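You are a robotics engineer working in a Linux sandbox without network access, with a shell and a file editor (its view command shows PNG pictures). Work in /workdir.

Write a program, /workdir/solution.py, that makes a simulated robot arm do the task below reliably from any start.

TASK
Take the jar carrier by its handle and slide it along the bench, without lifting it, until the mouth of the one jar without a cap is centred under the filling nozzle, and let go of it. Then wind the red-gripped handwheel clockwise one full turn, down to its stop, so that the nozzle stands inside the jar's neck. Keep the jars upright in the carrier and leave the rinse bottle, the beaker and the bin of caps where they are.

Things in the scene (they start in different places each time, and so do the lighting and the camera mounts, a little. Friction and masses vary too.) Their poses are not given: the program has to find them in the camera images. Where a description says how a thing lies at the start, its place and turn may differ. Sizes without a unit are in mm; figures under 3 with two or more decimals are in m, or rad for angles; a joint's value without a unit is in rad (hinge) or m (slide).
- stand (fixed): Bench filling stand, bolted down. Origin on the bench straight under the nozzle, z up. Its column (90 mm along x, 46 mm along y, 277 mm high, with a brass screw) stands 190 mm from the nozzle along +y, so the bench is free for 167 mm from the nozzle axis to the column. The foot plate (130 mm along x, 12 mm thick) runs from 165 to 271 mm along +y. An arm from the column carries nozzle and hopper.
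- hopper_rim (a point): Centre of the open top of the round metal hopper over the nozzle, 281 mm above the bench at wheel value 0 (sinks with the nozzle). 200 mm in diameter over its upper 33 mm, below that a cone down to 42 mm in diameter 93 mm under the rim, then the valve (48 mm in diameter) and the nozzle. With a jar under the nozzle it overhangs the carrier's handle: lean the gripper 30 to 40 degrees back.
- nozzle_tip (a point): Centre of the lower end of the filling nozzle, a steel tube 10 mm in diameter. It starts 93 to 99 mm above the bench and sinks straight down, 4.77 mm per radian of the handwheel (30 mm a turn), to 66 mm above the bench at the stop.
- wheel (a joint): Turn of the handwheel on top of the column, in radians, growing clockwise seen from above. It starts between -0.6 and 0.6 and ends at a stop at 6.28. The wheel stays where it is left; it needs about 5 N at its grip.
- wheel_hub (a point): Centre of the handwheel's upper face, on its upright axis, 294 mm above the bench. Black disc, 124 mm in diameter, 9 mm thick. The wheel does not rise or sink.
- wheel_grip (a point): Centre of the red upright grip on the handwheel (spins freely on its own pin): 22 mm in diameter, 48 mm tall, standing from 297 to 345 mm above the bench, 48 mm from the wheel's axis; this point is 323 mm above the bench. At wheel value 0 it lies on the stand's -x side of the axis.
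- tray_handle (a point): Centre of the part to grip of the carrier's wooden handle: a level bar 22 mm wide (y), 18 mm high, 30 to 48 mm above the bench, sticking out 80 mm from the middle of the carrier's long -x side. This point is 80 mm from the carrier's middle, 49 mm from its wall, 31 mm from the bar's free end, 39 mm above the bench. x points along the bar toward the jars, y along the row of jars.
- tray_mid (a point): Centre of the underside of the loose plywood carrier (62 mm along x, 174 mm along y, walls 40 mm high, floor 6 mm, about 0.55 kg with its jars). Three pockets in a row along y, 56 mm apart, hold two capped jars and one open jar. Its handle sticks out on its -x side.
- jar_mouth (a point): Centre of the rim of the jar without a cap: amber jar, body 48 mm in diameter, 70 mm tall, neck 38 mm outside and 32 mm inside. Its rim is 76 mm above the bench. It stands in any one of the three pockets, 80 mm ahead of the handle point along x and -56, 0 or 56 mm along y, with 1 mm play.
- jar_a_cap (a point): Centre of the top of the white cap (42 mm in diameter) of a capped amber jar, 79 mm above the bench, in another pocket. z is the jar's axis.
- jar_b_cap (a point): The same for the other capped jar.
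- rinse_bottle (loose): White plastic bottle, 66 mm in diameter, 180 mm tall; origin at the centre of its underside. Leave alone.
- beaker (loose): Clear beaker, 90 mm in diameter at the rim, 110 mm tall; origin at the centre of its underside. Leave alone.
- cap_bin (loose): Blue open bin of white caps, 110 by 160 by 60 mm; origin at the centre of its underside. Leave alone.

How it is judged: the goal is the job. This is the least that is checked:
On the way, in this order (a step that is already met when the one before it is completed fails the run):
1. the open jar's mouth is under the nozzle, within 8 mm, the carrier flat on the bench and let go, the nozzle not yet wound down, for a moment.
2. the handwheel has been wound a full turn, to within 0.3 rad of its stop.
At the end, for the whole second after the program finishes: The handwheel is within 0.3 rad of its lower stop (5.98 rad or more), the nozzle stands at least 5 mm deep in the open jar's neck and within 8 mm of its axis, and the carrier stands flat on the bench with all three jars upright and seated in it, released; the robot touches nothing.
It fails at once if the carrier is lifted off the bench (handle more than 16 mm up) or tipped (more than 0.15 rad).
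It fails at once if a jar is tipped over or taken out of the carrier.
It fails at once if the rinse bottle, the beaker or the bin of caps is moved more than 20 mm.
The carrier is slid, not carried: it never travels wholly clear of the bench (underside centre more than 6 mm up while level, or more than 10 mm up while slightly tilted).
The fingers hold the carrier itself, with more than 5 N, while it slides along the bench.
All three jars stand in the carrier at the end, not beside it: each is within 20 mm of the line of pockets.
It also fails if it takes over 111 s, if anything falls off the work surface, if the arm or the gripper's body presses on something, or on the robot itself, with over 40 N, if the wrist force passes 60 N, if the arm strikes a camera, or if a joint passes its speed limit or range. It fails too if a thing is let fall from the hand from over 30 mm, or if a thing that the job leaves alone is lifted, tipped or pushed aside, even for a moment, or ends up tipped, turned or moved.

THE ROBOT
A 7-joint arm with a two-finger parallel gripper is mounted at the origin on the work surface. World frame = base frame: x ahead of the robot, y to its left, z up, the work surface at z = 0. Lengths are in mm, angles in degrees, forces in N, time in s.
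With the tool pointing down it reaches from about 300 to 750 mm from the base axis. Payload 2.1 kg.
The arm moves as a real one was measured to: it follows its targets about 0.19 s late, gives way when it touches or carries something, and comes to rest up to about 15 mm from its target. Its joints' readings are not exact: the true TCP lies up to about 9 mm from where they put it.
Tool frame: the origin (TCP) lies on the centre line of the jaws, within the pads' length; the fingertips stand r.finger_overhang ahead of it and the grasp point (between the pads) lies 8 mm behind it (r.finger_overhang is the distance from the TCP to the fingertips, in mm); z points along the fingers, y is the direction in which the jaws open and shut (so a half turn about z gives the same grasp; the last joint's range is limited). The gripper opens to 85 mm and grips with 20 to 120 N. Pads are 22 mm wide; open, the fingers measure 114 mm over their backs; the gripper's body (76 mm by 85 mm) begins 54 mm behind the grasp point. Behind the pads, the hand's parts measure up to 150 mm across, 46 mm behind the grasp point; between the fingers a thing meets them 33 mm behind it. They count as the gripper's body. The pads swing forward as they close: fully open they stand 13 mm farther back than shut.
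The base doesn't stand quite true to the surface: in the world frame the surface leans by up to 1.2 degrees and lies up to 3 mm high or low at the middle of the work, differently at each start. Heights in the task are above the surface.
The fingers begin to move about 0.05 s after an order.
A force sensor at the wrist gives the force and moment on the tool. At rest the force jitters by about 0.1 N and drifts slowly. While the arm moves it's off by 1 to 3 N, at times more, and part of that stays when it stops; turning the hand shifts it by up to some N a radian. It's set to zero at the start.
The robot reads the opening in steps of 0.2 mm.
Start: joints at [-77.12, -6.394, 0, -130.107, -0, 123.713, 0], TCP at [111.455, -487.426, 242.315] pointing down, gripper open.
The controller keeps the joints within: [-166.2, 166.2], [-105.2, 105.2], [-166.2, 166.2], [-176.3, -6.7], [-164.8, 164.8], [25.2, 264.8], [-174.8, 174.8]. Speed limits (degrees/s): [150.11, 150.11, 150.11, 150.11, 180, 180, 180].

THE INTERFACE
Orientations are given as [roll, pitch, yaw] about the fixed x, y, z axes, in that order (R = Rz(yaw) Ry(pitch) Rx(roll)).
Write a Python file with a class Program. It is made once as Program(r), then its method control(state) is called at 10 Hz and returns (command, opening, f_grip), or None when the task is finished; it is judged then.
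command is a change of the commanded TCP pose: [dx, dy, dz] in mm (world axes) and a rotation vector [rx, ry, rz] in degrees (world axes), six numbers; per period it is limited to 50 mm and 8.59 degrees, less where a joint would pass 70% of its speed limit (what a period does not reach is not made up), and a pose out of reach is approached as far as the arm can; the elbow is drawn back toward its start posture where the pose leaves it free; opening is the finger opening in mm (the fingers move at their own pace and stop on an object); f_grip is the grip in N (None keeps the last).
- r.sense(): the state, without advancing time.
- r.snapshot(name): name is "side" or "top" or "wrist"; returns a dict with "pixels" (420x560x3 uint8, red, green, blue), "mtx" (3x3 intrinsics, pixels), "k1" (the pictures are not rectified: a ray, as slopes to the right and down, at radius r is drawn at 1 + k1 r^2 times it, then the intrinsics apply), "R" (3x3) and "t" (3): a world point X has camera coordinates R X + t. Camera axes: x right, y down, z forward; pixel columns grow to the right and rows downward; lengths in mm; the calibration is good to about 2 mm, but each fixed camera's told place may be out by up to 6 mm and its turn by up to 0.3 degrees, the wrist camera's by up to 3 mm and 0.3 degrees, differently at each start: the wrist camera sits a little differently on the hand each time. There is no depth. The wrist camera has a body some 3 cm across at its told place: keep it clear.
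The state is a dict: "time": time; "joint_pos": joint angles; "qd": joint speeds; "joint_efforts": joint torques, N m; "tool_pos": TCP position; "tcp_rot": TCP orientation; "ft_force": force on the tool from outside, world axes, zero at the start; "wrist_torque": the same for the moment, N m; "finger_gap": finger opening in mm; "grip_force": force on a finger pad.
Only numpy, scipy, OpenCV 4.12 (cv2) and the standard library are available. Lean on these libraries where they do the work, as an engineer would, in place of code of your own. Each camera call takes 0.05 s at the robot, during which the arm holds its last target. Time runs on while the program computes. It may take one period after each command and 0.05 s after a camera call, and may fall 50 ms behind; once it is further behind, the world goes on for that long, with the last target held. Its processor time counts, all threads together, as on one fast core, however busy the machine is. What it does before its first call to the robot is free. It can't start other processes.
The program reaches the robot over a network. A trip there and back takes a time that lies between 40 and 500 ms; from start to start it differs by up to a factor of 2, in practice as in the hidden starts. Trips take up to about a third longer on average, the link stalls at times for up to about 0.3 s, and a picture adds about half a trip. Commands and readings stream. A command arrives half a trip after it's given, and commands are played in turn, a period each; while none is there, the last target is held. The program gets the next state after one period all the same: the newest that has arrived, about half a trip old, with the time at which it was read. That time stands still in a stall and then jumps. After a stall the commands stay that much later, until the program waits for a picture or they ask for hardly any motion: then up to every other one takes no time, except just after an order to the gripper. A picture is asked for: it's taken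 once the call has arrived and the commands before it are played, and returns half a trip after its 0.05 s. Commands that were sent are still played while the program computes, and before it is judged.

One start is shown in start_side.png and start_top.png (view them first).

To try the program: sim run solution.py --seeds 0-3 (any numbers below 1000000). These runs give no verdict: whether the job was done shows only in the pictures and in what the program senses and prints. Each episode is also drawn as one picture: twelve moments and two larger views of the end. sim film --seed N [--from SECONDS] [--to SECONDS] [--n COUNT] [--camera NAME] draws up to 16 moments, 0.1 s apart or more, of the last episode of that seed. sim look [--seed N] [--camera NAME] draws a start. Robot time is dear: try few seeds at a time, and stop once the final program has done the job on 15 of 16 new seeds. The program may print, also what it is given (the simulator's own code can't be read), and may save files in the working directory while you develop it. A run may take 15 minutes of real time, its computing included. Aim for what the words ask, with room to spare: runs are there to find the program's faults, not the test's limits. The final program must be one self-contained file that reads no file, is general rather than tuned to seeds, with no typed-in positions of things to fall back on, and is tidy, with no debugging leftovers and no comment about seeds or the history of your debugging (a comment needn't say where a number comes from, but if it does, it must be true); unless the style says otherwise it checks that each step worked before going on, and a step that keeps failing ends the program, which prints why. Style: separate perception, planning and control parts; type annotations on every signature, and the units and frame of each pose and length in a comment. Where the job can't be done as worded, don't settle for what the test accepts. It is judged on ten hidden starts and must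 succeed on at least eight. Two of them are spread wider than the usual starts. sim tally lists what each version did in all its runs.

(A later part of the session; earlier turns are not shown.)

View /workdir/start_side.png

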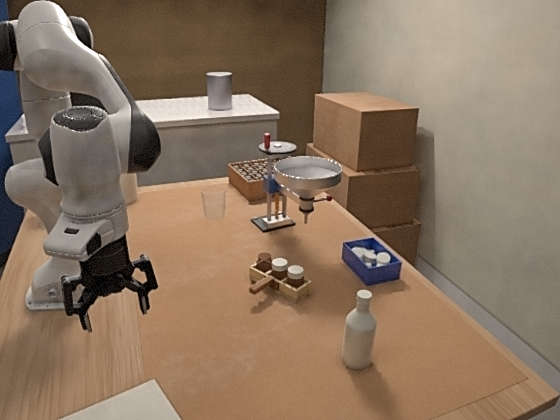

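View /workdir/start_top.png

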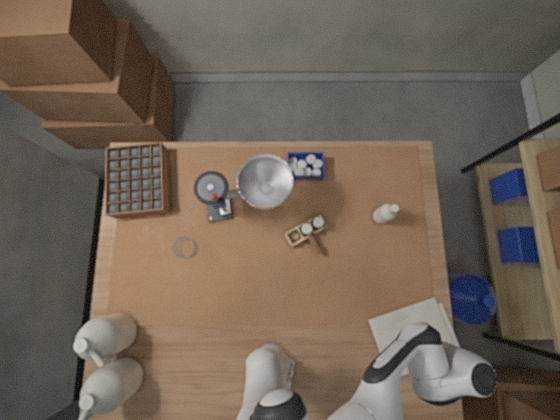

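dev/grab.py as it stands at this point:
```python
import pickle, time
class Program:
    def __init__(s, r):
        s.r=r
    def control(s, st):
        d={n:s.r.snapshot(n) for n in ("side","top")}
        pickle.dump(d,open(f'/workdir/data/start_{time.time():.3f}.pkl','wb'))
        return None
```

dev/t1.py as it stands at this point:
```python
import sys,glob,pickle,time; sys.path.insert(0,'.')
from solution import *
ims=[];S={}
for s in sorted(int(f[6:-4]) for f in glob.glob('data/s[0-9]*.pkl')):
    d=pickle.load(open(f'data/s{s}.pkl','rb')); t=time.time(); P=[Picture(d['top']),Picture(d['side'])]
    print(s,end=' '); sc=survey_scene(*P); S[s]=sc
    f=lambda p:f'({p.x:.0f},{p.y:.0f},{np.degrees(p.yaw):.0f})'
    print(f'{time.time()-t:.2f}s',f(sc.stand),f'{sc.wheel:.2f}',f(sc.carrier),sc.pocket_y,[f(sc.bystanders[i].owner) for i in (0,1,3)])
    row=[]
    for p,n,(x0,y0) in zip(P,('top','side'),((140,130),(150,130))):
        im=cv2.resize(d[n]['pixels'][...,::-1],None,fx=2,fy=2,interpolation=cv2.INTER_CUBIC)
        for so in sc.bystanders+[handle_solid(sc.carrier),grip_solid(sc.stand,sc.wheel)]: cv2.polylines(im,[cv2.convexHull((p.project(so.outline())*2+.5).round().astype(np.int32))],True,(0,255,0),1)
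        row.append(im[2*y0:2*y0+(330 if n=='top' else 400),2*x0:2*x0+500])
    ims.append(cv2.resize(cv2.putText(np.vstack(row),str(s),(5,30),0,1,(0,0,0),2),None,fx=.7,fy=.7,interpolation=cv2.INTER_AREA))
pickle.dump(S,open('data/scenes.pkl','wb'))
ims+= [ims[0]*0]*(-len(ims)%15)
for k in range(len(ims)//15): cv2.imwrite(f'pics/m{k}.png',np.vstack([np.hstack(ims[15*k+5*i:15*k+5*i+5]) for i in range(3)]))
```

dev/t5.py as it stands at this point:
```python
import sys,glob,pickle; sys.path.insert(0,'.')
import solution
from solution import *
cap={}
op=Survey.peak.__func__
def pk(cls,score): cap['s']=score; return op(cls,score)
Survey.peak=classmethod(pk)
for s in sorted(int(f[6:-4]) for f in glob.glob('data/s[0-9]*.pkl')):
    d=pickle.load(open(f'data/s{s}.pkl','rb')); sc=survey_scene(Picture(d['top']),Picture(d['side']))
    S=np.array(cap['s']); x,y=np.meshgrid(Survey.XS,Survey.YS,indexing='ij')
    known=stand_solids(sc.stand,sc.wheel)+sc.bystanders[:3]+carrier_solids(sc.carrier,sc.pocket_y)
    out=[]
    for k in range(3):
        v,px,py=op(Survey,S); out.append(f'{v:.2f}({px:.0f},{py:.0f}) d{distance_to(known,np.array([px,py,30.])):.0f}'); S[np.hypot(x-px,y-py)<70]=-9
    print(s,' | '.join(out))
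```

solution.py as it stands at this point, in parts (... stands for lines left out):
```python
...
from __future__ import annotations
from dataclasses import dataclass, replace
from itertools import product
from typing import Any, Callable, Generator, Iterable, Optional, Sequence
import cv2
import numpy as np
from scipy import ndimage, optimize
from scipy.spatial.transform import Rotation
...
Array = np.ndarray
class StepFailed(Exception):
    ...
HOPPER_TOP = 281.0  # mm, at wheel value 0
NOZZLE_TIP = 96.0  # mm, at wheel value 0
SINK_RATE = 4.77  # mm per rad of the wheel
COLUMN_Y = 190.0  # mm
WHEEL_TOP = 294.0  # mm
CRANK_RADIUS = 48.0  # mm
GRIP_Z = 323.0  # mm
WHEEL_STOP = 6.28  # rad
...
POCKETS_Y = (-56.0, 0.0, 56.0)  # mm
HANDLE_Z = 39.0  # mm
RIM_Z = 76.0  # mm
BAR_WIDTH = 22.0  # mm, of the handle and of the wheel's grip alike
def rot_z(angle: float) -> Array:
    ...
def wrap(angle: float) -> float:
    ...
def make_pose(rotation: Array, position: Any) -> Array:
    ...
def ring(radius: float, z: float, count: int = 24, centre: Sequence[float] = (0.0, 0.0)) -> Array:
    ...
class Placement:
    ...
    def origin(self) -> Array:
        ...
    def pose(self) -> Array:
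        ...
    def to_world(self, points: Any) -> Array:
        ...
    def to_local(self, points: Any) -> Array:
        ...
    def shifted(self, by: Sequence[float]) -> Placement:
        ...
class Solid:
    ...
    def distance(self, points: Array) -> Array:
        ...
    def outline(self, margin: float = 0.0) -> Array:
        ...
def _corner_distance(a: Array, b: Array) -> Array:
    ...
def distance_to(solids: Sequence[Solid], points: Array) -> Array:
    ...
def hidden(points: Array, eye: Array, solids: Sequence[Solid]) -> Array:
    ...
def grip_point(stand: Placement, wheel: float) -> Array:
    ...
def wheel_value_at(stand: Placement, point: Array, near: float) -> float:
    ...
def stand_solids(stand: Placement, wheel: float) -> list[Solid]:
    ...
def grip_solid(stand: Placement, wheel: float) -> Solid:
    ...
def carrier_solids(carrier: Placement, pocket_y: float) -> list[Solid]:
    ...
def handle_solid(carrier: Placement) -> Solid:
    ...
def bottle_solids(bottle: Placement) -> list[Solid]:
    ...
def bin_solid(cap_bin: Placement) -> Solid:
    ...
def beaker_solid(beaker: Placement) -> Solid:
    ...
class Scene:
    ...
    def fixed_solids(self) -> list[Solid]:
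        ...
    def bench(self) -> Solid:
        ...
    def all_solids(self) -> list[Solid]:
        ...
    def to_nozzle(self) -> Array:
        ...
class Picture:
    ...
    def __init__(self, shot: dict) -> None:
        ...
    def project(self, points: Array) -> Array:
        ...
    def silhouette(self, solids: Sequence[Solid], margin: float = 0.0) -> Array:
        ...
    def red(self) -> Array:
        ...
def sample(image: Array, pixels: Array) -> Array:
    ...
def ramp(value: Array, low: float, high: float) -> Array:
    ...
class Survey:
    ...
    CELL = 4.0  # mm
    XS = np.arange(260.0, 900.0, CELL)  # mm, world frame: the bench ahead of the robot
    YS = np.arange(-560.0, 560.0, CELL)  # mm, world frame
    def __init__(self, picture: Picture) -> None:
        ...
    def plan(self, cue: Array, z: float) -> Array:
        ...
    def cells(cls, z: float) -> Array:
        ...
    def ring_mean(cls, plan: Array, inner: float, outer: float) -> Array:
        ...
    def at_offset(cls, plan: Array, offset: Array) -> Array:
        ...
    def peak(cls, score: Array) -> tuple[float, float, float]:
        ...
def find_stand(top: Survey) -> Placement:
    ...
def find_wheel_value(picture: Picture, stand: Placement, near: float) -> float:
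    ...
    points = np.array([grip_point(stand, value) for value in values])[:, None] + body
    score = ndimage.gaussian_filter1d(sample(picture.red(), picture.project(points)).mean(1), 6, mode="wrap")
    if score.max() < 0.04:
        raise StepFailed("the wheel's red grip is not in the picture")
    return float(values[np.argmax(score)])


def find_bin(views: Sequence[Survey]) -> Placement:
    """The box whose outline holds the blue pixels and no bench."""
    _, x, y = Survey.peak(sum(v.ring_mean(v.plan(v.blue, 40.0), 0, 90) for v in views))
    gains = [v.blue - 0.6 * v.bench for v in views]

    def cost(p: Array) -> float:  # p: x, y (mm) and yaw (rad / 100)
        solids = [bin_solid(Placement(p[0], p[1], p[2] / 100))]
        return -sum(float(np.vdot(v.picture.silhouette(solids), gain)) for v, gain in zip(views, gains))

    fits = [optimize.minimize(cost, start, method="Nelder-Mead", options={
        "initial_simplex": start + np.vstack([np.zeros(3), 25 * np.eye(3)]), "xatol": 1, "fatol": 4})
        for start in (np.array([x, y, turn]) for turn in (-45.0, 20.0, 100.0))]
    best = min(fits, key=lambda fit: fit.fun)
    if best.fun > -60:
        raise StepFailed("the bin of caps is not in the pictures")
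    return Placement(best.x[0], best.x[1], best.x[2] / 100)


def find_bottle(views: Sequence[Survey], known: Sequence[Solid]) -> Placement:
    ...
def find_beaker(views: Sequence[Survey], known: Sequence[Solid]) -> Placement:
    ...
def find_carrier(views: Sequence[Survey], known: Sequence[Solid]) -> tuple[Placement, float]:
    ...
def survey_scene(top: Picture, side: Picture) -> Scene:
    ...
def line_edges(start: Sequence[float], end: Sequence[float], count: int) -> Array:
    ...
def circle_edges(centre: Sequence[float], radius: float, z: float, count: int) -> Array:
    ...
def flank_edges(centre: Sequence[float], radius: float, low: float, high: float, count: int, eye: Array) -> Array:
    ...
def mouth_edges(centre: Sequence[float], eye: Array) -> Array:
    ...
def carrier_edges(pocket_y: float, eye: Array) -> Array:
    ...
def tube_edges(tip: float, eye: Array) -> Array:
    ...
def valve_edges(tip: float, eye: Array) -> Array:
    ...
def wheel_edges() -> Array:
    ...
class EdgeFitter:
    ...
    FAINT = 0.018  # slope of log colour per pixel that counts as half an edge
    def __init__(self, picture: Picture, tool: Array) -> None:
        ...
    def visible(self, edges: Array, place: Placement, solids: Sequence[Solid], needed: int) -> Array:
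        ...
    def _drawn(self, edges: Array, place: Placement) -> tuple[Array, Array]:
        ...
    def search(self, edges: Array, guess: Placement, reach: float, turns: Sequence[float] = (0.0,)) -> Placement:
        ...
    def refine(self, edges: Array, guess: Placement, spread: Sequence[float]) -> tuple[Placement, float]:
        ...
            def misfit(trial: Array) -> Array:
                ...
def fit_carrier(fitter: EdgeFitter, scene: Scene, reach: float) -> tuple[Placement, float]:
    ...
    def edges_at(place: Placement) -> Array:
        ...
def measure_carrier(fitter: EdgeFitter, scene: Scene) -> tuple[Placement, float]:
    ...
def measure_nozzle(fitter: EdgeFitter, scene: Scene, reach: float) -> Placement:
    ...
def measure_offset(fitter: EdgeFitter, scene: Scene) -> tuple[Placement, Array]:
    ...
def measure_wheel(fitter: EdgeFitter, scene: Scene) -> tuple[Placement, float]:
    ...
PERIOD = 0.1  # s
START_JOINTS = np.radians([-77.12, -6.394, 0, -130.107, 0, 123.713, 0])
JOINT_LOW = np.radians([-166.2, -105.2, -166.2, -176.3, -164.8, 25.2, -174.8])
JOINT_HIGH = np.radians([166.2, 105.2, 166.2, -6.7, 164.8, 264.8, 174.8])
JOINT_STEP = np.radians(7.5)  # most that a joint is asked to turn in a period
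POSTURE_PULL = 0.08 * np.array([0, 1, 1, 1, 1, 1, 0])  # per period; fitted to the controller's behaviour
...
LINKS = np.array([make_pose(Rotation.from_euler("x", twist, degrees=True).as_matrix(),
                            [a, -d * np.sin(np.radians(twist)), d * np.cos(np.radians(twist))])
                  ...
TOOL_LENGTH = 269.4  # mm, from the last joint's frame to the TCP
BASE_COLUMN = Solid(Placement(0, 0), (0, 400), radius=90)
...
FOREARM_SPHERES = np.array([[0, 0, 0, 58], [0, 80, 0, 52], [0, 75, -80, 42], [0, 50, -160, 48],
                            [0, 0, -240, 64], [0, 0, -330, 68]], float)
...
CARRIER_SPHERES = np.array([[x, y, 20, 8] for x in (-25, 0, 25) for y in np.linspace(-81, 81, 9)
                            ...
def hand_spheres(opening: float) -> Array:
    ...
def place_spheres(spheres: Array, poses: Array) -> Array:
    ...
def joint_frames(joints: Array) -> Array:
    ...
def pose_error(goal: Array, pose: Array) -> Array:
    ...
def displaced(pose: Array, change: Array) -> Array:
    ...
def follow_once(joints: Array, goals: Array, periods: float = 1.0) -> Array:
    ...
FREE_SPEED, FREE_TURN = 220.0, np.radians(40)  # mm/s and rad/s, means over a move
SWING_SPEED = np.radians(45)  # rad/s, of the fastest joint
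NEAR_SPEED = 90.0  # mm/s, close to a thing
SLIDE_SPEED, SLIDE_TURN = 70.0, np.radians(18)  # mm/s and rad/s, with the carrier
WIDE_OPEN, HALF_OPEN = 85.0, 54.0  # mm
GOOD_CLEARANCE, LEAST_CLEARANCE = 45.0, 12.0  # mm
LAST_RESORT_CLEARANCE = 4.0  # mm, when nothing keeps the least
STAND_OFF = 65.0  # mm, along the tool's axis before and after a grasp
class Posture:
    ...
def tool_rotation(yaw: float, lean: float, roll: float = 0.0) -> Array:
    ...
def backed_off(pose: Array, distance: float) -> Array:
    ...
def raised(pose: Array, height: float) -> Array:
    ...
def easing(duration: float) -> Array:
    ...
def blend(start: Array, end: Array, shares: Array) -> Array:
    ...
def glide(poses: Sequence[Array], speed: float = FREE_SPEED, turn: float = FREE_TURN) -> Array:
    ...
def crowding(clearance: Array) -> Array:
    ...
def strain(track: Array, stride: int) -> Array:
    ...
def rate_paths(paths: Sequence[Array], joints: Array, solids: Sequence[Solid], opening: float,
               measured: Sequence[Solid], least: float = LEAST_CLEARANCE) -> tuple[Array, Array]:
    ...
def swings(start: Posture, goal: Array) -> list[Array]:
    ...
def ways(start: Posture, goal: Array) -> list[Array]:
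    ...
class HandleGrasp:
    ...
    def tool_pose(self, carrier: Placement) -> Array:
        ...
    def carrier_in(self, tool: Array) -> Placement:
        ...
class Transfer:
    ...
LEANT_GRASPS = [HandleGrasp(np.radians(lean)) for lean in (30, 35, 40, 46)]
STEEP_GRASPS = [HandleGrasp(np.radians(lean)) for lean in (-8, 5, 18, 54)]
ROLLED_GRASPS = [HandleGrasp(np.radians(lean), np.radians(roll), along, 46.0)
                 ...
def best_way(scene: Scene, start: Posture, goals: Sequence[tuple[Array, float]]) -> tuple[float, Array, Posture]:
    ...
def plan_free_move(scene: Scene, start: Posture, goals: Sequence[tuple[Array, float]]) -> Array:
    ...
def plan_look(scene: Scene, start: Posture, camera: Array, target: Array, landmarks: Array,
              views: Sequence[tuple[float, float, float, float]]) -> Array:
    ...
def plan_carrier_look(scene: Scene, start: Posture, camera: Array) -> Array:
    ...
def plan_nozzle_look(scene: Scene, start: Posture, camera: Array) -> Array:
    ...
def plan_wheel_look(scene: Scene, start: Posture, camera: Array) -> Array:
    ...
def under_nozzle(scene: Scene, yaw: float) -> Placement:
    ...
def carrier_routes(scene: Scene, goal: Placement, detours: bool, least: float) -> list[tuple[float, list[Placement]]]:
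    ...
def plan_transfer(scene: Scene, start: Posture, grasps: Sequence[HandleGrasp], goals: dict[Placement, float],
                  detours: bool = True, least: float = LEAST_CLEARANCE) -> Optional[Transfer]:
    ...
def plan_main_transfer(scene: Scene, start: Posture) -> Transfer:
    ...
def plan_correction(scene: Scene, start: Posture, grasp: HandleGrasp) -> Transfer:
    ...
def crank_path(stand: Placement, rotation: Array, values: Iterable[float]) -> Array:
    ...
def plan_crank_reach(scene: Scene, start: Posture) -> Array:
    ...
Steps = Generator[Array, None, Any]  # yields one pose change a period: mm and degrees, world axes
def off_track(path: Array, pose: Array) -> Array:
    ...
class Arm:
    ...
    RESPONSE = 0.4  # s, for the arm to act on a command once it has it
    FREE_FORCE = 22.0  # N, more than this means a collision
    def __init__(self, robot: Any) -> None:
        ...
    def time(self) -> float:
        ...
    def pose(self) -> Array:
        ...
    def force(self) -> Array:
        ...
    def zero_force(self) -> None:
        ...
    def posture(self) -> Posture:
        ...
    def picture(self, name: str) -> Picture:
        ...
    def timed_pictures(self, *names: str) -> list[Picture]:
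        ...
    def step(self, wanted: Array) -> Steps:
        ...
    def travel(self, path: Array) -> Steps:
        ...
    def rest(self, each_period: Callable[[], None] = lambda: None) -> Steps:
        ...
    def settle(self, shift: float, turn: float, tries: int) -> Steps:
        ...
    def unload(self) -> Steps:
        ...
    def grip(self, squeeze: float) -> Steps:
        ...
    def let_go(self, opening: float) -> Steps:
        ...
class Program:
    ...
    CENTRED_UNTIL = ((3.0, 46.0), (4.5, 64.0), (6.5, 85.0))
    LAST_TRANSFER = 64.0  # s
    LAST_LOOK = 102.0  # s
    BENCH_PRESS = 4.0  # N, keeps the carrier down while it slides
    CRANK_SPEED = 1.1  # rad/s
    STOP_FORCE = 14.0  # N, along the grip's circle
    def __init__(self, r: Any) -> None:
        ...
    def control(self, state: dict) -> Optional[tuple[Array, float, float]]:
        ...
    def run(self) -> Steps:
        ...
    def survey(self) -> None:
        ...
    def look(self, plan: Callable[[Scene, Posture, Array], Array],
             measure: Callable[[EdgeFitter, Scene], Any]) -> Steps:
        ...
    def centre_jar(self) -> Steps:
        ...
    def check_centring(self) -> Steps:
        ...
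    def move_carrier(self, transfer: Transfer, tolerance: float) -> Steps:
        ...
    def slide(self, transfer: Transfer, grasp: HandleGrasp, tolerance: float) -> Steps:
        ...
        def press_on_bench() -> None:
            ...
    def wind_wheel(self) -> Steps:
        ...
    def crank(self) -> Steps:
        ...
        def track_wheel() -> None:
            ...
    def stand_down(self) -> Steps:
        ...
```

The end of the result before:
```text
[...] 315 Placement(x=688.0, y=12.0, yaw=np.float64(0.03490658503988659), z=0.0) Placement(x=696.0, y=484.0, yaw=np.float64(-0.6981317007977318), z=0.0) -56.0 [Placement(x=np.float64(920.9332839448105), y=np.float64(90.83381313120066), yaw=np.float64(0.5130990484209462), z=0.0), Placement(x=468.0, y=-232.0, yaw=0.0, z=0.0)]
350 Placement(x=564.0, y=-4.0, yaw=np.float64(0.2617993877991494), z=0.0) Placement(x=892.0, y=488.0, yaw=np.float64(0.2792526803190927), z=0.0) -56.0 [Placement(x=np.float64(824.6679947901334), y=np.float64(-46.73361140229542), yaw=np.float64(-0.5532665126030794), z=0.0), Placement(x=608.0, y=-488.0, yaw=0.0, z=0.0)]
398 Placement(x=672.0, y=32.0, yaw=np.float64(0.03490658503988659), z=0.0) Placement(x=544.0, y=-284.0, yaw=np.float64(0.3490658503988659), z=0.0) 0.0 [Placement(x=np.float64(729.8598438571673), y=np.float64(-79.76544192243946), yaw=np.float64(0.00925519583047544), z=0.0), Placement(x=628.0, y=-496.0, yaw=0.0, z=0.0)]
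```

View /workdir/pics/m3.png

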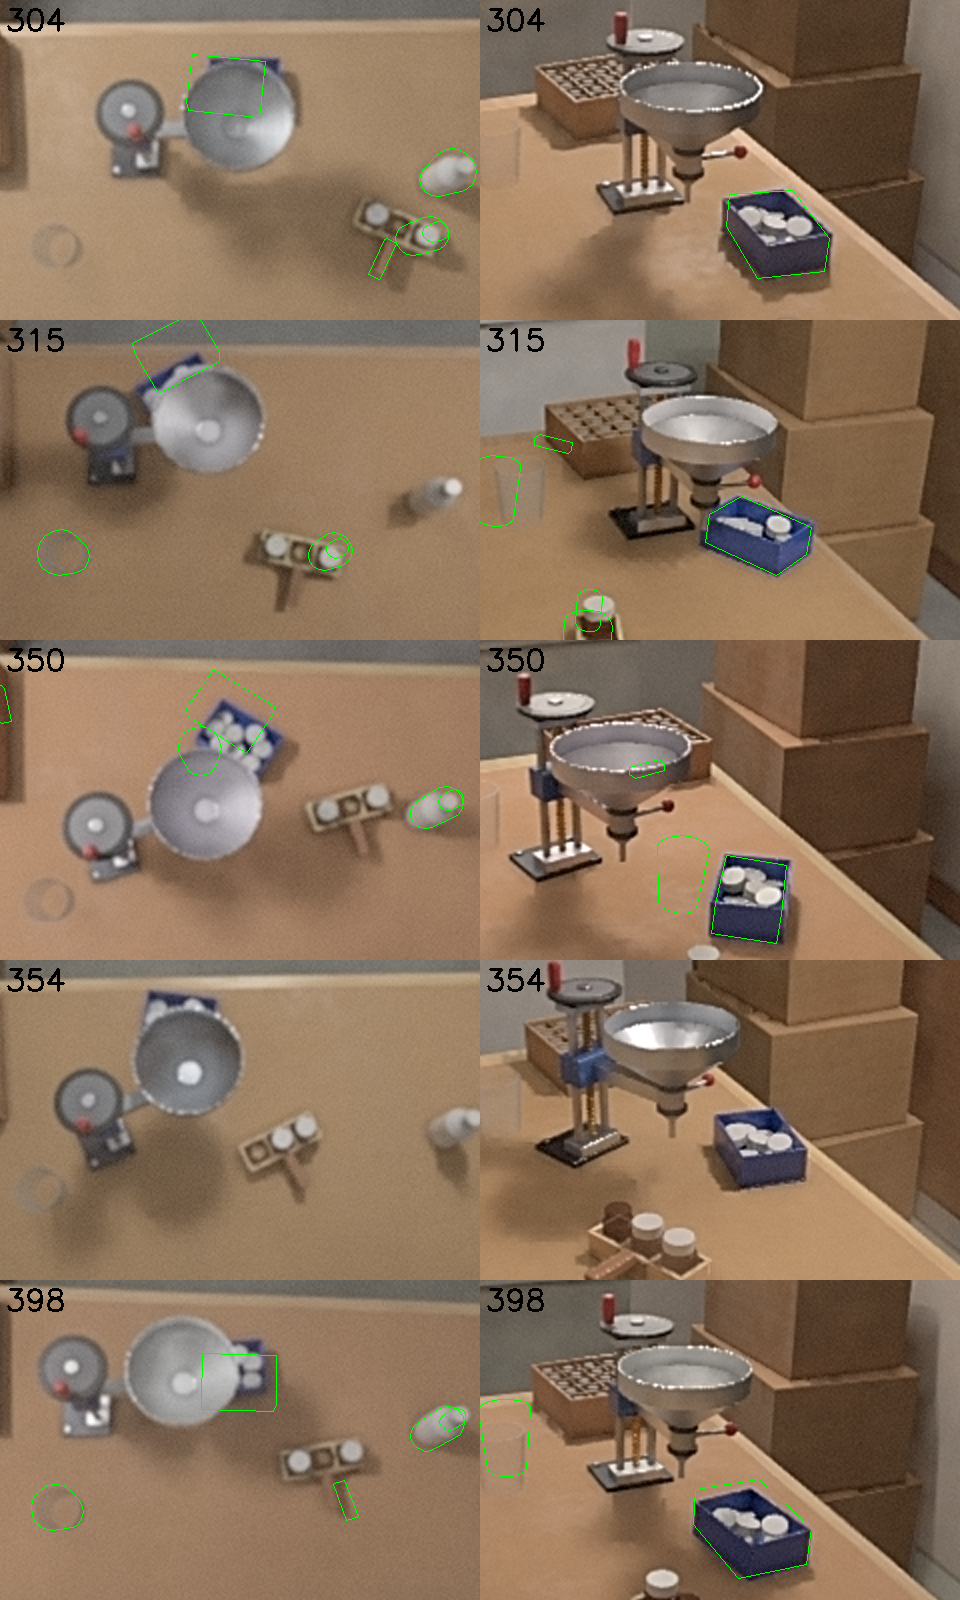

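```bash
cd /workdir && for s in 304 315 350 354 398; do sim run dev/grab.py --seeds $s | head -1; mv data/start_*.pkl data/s$s.pkl; done; OMP_NUM_THREADS=1 python3 dev/t1.py | tail -8; OMP_NUM_THREADS=1 python3 dev/t2.py | tail -7| cut -c1-220; ls pics/m?.png
```

View /workdir/pics/m2.png

```text
seed 304: ran (2.84 s)
seed 315: ran (2.29 s)
seed 350: ran (2.52 s)
seed 354: ran (2.5 s)
seed 398: ran (2.68 s)
102 0.43s (640,-92,-12) 0.28 (508,-344,4) -56.0 ['(773,-82,13)', '(624,-452,0)', '(400,268,0)']
103 0.45s (624,-116,10) 0.49 (560,-336,-8) 0.0 ['(808,-84,-1)', '(572,-500,0)', '(420,308,0)']
200 0.45s (556,52,8) 0.12 (620,-192,-8) 0.0 ['(794,10,18)', '(624,-500,0)', '(472,404,0)']
209 0.43s (628,-72,-5) -0.36 (612,-276,-8) 56.0 ['(831,81,-10)', '(628,-484,0)', '(380,336,0)']
304 0.45s (644,-48,0) -0.28 (468,-388,-20) 0.0 ['(785,-71,-8)', '(572,-476,0)', '(432,328,0)']
315 0.44s (688,4,2) 0.66 (472,-180,-12) 0.0 ['(829,88,31)', '(584,-472,0)', '(456,308,0)']
350 0.47s (552,-4,14) 0.28 (604,-308,20) 0.0 ['(750,-61,-30)', '(592,-460,0)', '(380,320,0)']
354 61 lean54 roll0 yaw38 3.3s c56 q56[-10. 252.][-103.  233.] q4 -114 | lean46 roll0 yaw53 1.8s c15 q56[ 71. 151.][ 75. 140.] q4 -145 | V2 d312 el28 | wheel 6.6s [  13.  -19.    7. -131.    3.  111.   18.] T=30 cpu=2.8
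65 lean40 roll0 yaw55 3.3s c19 q56[-15. 213.][-26. 173.] q4 -157 | V2 d312 el28 | wheel 4.9s [ -29.   -2.   52. -112.    2.  110.    3.] T=21 cpu=1.5
67 lean35 roll30 yaw26 1.8s c30 q56[ 69. 141.][ 37. 119.] q4 -106 | lean40 roll0 yaw41 1.9s c8 q56[ 67. 146.][ 67. 143.] q4 -138 | V2 d312 el28 | wheel 4.9s [   2.  -16.    8. -128.    2.  112.  -39.] T=25 cpu=2.5
100 lean46 roll0 yaw62 4.2s c12 q56[117. 143.][ 83. 138.] q4 -144 | V2 d312 el28 | wheel 5.8s [  22.   -4.    8. -119.   -0.  126.    4.] T=22 cpu=1.8
101 lean40 roll0 yaw55 3.9s c11 q56[103. 153.][ 66. 147.] q4 -121 | V2 d312 el28 | wheel 5.9s [  10.    4.    5. -114.   -0.  142.   -0.] T=21 cpu=1.6
102 lean46 roll0 yaw37 4.2s c12 q56[102. 146.][ 96. 145.] q4 -135 | V2 d312 el28 | wheel 6.4s [   7.    8.    4. -104.   -1.  124.    3.] T=22 cpu=1.7
103 lean46 roll0 yaw34 2.8s c11 q56[127. 152.][ 89. 143.] q4 -129 | V2 d312 el28 | wheel 3.8s [  -1.  -16.   10. -136.    3.  144.    0.] T=18 cpu=1.6
pics/m0.png
pics/m1.png
pics/m2.png
pics/m3.png
Traceback (most recent call last):
  File "/workdir/dev/t1.py", line 6, in <module>
    print(s,end=' '); sc=survey_scene(*P); S[s]=sc
                         ~~~~~~~~~~~~^^^^
  File "/workdir/solution.py", line 441, in survey_scene
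    bystanders = [bin_solid(find_bin(views))]
                            ~~~~~~~~^^^^^^^
  File "/workdir/solution.py", line 375, in find_bin
    raise StepFailed("the bin of caps is not in the pictures")
solution.StepFailed: the bin of caps is not in the pictures
```

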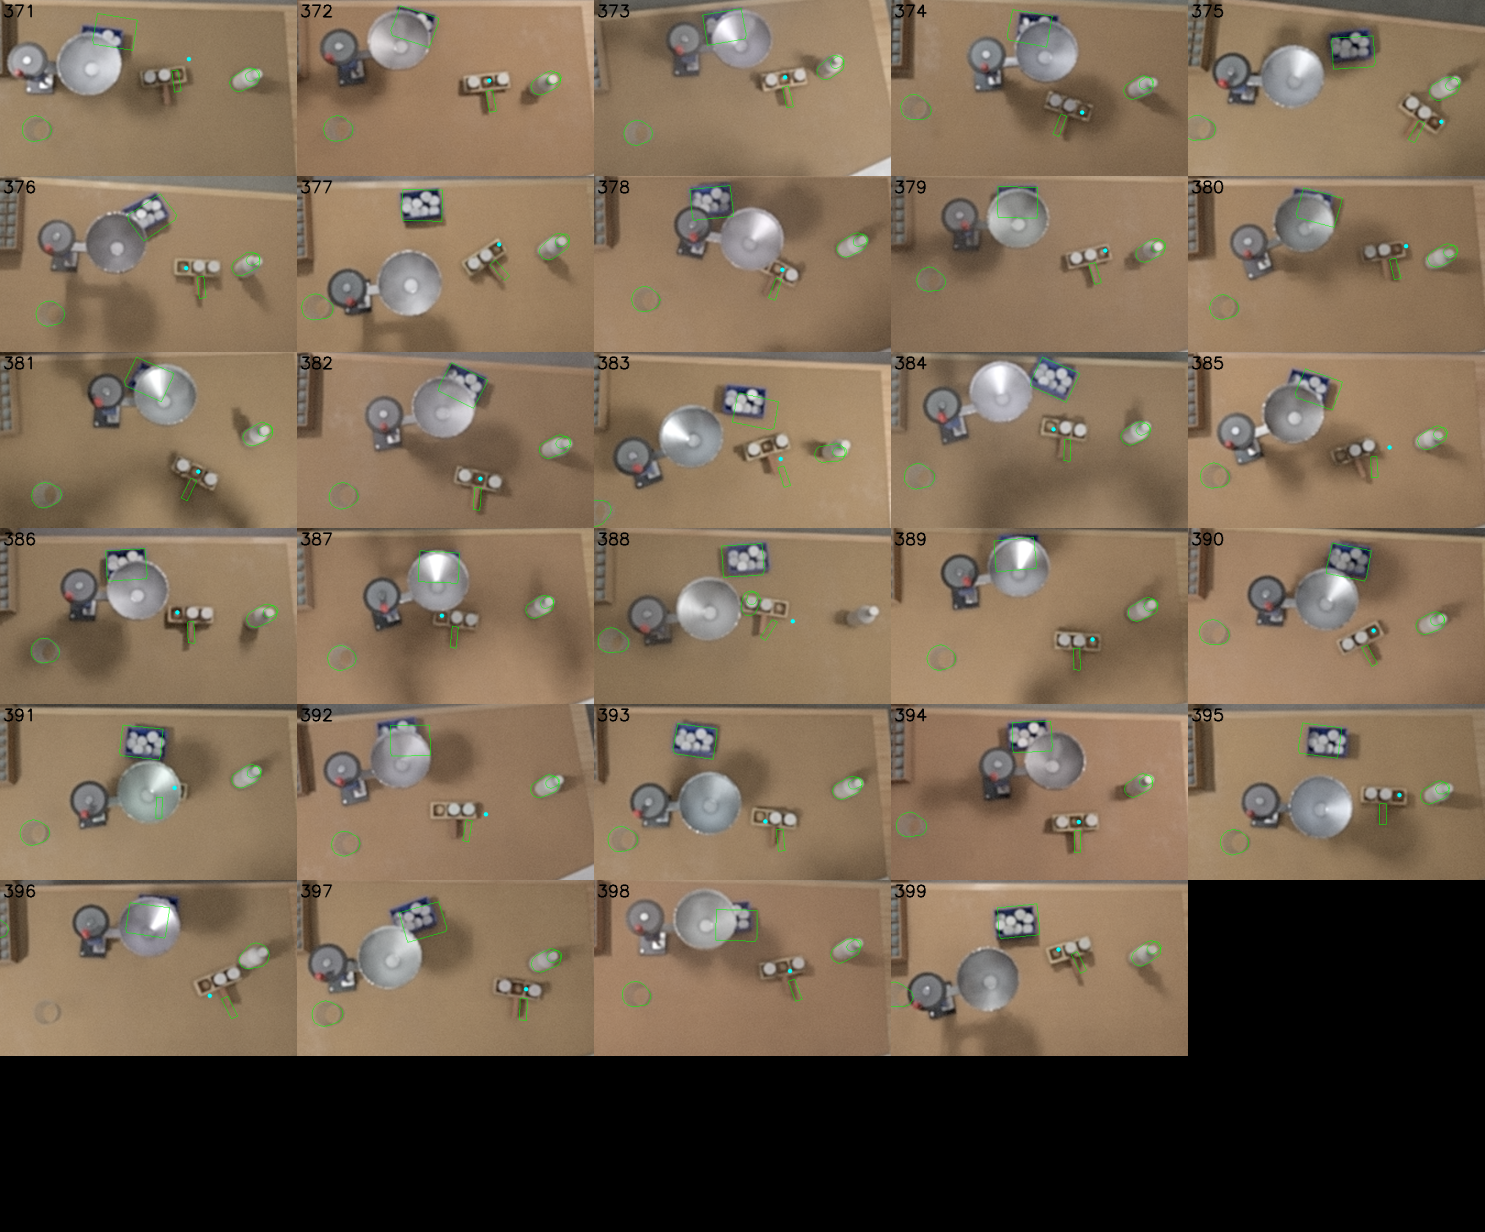

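```bash
cd /workdir && python3 - <<'E'
import sys,pickle; sys.path[:0]=['.','dev']
from solution import *
d=pickle.load(open('data/s354.pkl','rb')); V=[Survey(Picture(d[n])) for n in ('top','side')]
print(Survey.peak(sum(v.ring_mean(v.plan(v.blue, 40.0), 0, 90) for v in V)), find_stand(V[0]))
cv2.imwrite('pics/m3.png',np.vstack([np.hstack([d[n]['pixels'][...,::-1],np.dstack([v.blue*255]*3).astype(np.uint8)]) for n,v in zip(('top','side'),V)]))
E
```

View /workdir/pics/m3.png

```text
(0.44696706533432007, 668.0, 472.0) Placement(x=660.0, y=36.0, yaw=np.float64(0.4363323129985824), z=0.0)
```

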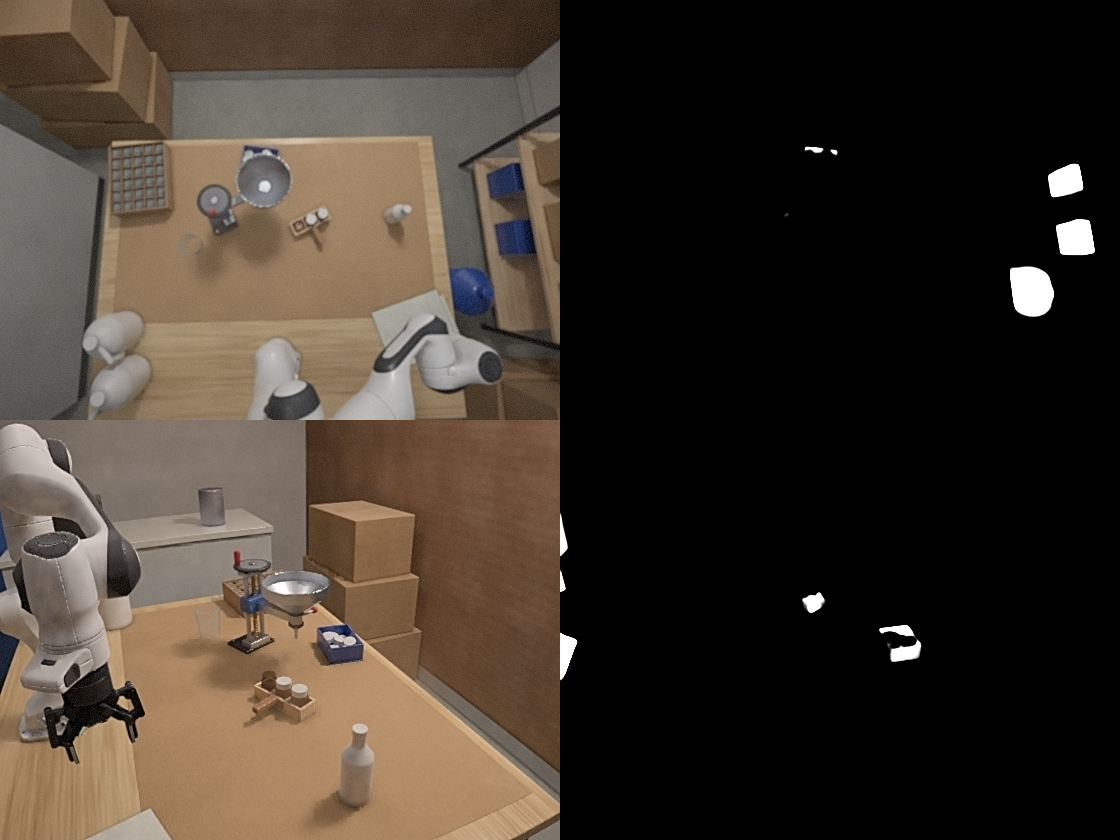

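```bash
cd /workdir && python3 - <<'E'
s=open('solution.py').read()
def rep(a,b):
    global s
    assert s.count(a)==1,a; s=s.replace(a,b)
rep('''def find_bin(views: Sequence[Survey]) -> Placement:
    """The box whose outline holds the blue pixels and no bench."""
    _, x, y = Survey.peak(sum(v.ring_mean(v.plan(v.blue, 40.0), 0, 90) for v in views))
''','''def find_bin(views: Sequence[Survey], known: Sequence[Solid]) -> Placement:
    """The box whose outline holds the blue pixels and no bench; the stand has blue parts too."""
    plans = [v.plan(v.blue * (1 - v.picture.silhouette(known, 12)), 40.0) for v in views]
    _, x, y = Survey.peak(Survey.ring_mean(sum(plans), 0, 90))
''')
rep('find_bin(views))]','find_bin(views, fixed))]')
open('solution.py','w').write(s)
E
cat > dev/t5.py <<'E'
import sys,glob,pickle,inspect; sys.path.insert(0,'.')
from solution import *
cap={}
op=Survey.peak.__func__
def pk(cls,score):
    n=sys._getframe(1).f_code.co_name; cap[n]=np.maximum(cap[n],score) if n in cap else np.array(score); return op(cls,score)
Survey.peak=classmethod(pk)
x,y=np.meshgrid(Survey.XS,Survey.YS,indexing='ij')
for s in sorted(int(f[6:-4]) for f in glob.glob('data/s[0-9]*.pkl')):
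    d=pickle.load(open(f'data/s{s}.pkl','rb')); cap.clear(); sc=survey_scene(Picture(d['top']),Picture(d['side'])); out=[]
    for n,S in cap.items():
        v,px,py=op(Survey,S); S[np.hypot(x-px,y-py)<(200 if n=='find_bin' else 100)]=-9; w,qx,qy=op(Survey,S)
        out.append(f'{n[5:]} {v:.2f}/{w:.2f}'+(f'({qx:.0f},{qy:.0f})' if w>.7*v else ''))
    print(s,' | '.join(out))
E
OMP_NUM_THREADS=1 python3 dev/t5.py;  OMP_NUM_THREADS=1 python3 dev/t1.py | tail -7; OMP_NUM_THREADS=1 python3 dev/t2.py | tail -7| cut -c1-220
```

View /workdir/pics/m2.png

```text
0 stand 3.49/2.04 | bin 0.56/0.04 | bottle 1.16/0.87(592,-276) | carrier 4.54/2.30 | beaker 0.50/0.12
1 stand 3.74/2.24 | bin 0.88/0.14 | bottle 1.21/0.74 | carrier 3.84/2.40 | beaker 0.80/0.15
2 stand 3.38/2.69(700,-8) | bin 0.58/0.05 | bottle 1.23/0.75 | carrier 4.37/2.16 | beaker 0.64/0.18
3 stand 3.28/2.27 | bin 0.44/0.21 | bottle 1.13/0.98(640,532) | carrier 4.36/2.16 | beaker 0.92/0.24
4 stand 3.33/2.40(804,-96) | bin 0.57/0.01 | bottle 1.32/0.88 | carrier 4.38/1.78 | beaker 1.42/0.20
6 stand 3.47/2.06 | bin 0.89/0.04 | bottle 1.23/0.78 | carrier 4.71/2.16 | beaker 1.19/0.19
8 stand 3.72/2.30 | bin 0.80/0.09 | bottle 1.41/0.97 | carrier 3.51/1.68 | beaker 1.28/0.14
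9 stand 3.62/2.68(692,20) | bin 0.47/0.04 | bottle 1.06/0.63 | carrier 4.27/1.74 | beaker 0.55/0.14
12 stand 3.64/2.15 | bin 0.70/0.08 | bottle 1.30/0.92(464,-292) | carrier 3.56/1.52 | beaker 1.30/0.20
16 stand 3.58/2.35 | bin 0.95/0.06 | bottle 1.42/0.67 | carrier 3.44/1.96 | beaker 1.34/0.17
18 stand 3.76/2.27 | bin 1.11/0.09 | bottle 1.24/0.70 | carrier 5.19/2.07 | beaker 1.04/0.30
22 stand 3.68/2.37 | bin 0.70/0.03 | bottle 1.01/0.76(752,532) | carrier 3.45/2.42(884,484) | beaker 0.93/0.26
23 stand 3.41/2.52(804,8) | bin 0.50/0.14 | bottle 0.96/0.91(512,-396) | carrier 4.12/2.23 | beaker 1.30/0.20
24 stand 3.80/2.30 | bin 0.52/0.14 | bottle 1.10/0.73 | carrier 2.71/2.56(824,508) | beaker 0.35/0.26(280,556)
29 stand 3.39/2.35 | bin 0.52/0.03 | bottle 1.17/0.94(648,532) | carrier 4.87/2.16 | beaker 0.80/0.21
30 stand 3.57/1.99 | bin 0.63/0.11 | bottle 1.35/0.94 | carrier 4.46/1.92 | beaker 1.55/0.26
31 stand 3.55/2.54(804,24) | bin 0.66/0.14 | bottle 1.32/0.88 | carrier 3.63/1.71 | beaker 1.42/0.23
33 stand 3.91/2.69 | bin 0.78/0.02 | bottle 1.15/0.94(560,-172) | carrier 4.22/1.89 | beaker 0.75/0.15
35 stand 2.98/2.15(468,-112) | bin 0.55/0.18 | bottle 1.37/0.83 | carrier 3.83/1.58 | beaker 1.31/0.19
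41 stand 3.27/2.52(796,108) | bin 0.30/0.05 | bottle 1.09/0.97(500,-128) | carrier 4.61/2.00 | beaker 1.40/0.32
42 stand 3.53/2.31 | bin 0.84/0.08 | bottle 1.14/0.88(564,-236) | carrier 4.22/1.50 | beaker 1.30/0.31
46 stand 3.39/2.26 | bin 0.59/0.06 | bottle 1.16/0.77 | carrier 3.01/1.73 | beaker 0.97/0.32
47 stand 3.28/2.00 | bin 0.57/0.06 | bottle 1.15/0.76 | carrier 3.85/2.45 | beaker 0.70/0.22
48 stand 3.79/2.30 | bin 0.92/0.03 | bottle 1.13/0.80(656,532) | carrier 3.58/2.45 | beaker 0.69/0.25
50 stand 3.86/2.46 | bin 0.99/0.08 | bottle 1.54/0.81 | carrier 4.47/1.76 | beaker 1.44/0.25
54 stand 3.18/2.54(800,-92) | bin 0.50/0.12 | bottle 1.23/0.92(468,-364) | carrier 4.82/2.53 | beaker 1.05/0.11
61 stand 3.74/2.30 | bin 0.54/0.11 | bottle 1.20/0.96(512,-248) | carrier 5.01/2.10 | beaker 0.80/0.17
65 stand 3.79/2.28 | bin 0.75/0.16 | bottle 1.32/0.91 | carrier 3.21/1.53 | beaker 1.69/0.21
67 stand 3.74/2.49 | bin 0.88/0.08 | bottle 1.20/0.80 | carrier 4.39/2.16 | beaker 0.62/0.16
100 stand 3.41/2.12 | bin 0.78/0.09 | bottle 1.18/0.94(460,-176) | carrier 4.95/2.02 | beaker 0.77/0.17
101 stand 3.66/2.96(804,32) | bin 0.74/0.16 | bottle 1.48/0.82 | carrier 4.05/1.72 | beaker 1.50/0.27
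102 stand 3.49/2.19 | bin 0.44/0.08 | bottle 1.35/0.91 | carrier 2.78/1.86 | beaker 1.25/0.51
103 stand 3.55/2.55(712,-68) | bin 0.70/0.06 | bottle 1.17/0.80 | carrier 5.27/2.38 | beaker 0.86/0.12
200 stand 3.60/2.40 | bin 1.02/0.08 | bottle 1.30/0.83 | carrier 4.09/1.80 | beaker 1.23/0.19
209 stand 2.94/2.12(820,48) | bin 0.53/0.03 | bottle 1.00/0.87(652,532) | carrier 4.01/1.79 | beaker 1.08/0.63
304 stand 3.30/2.14 | bin 0.26/0.06 | bottle 1.14/0.93(448,-444) | carrier 4.72/2.35 | beaker 0.52/0.29
315 stand 3.49/2.16 | bin 0.73/0.04 | bottle 1.34/1.04(452,-240) | carrier 3.90/2.12 | beaker 1.26/0.24
350 stand 3.41/2.20 | bin 0.57/0.19 | bottle 0.97/0.75(584,-248) | carrier 3.26/2.17 | beaker 0.50/0.17
354 stand 3.40/2.19 | bin 0.38/0.09 | bottle 0.94/0.75(564,-192) | carrier 3.82/1.86 | beaker 1.06/0.22
398 stand 3.19/2.18 | bin 0.65/0.04 | bottle 1.13/0.89(552,-208) | carrier 4.43/2.27 | beaker 0.69/0.22
200 0.50s (556,52,8) 0.12 (620,-192,-8) 0.0 ['(794,10,18)', '(624,-500,0)', '(472,404,0)']
209 0.50s (628,-72,-5) -0.36 (612,-276,-8) 56.0 ['(830,80,-9)', '(628,-484,0)', '(380,336,0)']
304 0.49s (644,-48,0) -0.28 (468,-388,-20) 0.0 ['(785,-71,-8)', '(572,-476,0)', '(432,328,0)']
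315 0.51s (688,4,2) 0.66 (472,-180,-12) 0.0 ['(828,88,32)', '(584,-472,0)', '(456,308,0)']
350 0.49s (552,-4,14) 0.28 (604,-308,20) 0.0 ['(750,-61,-30)', '(592,-460,0)', '(380,320,0)']
354 0.47s (660,36,25) 0.48 (544,-156,32) 56.0 ['(828,60,-14)', '(568,-520,0)', '(448,344,0)']
398 0.48s (672,28,2) 0.11 (564,-272,16) 0.0 ['(759,-56,5)', '(640,-500,0)', '(440,272,0)']
200 lean40 roll0 yaw60 4.0s c14 q56[-12. 216.][-13. 167.] q4 -143 | V2 d312 el28 | wheel 6.9s [ -89.   35.  117. -132.  -23.  134.  -24.] T=22 cpu=1.7
209 lean46 roll0 yaw-2 2.2s c10 q56[-22. 218.][-12. 227.] q4 -150 | V2 d312 el28 | wheel 3.9s [  11.   -2.    4. -119.  -22.  132.   58.] T=17 cpu=1.7
304 lean46 roll0 yaw-9 5.5s c15 q56[-29. 222.][ 10. 229.] q4 -149 | V2 d312 el28 | wheel 6.1s [  10.    1.    3. -112.   -0.  125.   -0.] T=23 cpu=1.9
315 lean40 roll0 yaw55 4.1s c26 q56[160. 158.][ 62. 144.] q4 -114 | V2 d312 el28 | wheel 6.1s [ 16.  14.   4. -96.  -2. 121.   4.] T=23 cpu=1.9
350 lean46 roll0 yaw35 4.4s c14 q56[ 78. 148.][110. 145.] q4 -147 | V2 d312 el28 | wheel 7.0s [  15.  -10.    6. -122.    1.  112.    1.] T=24 cpu=2.0
354 lean40 roll0 yaw18 3.1s c10 q56[ 83. 146.][123. 161.] q4 -127 | V2 d317 el27 | wheel 3.9s [  17.  -11.    2. -131.   14.  142.  -30.] T=20 cpu=1.7
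398 FAIL no safe way to take the carrier by its handle and slide it under the nozzle
```

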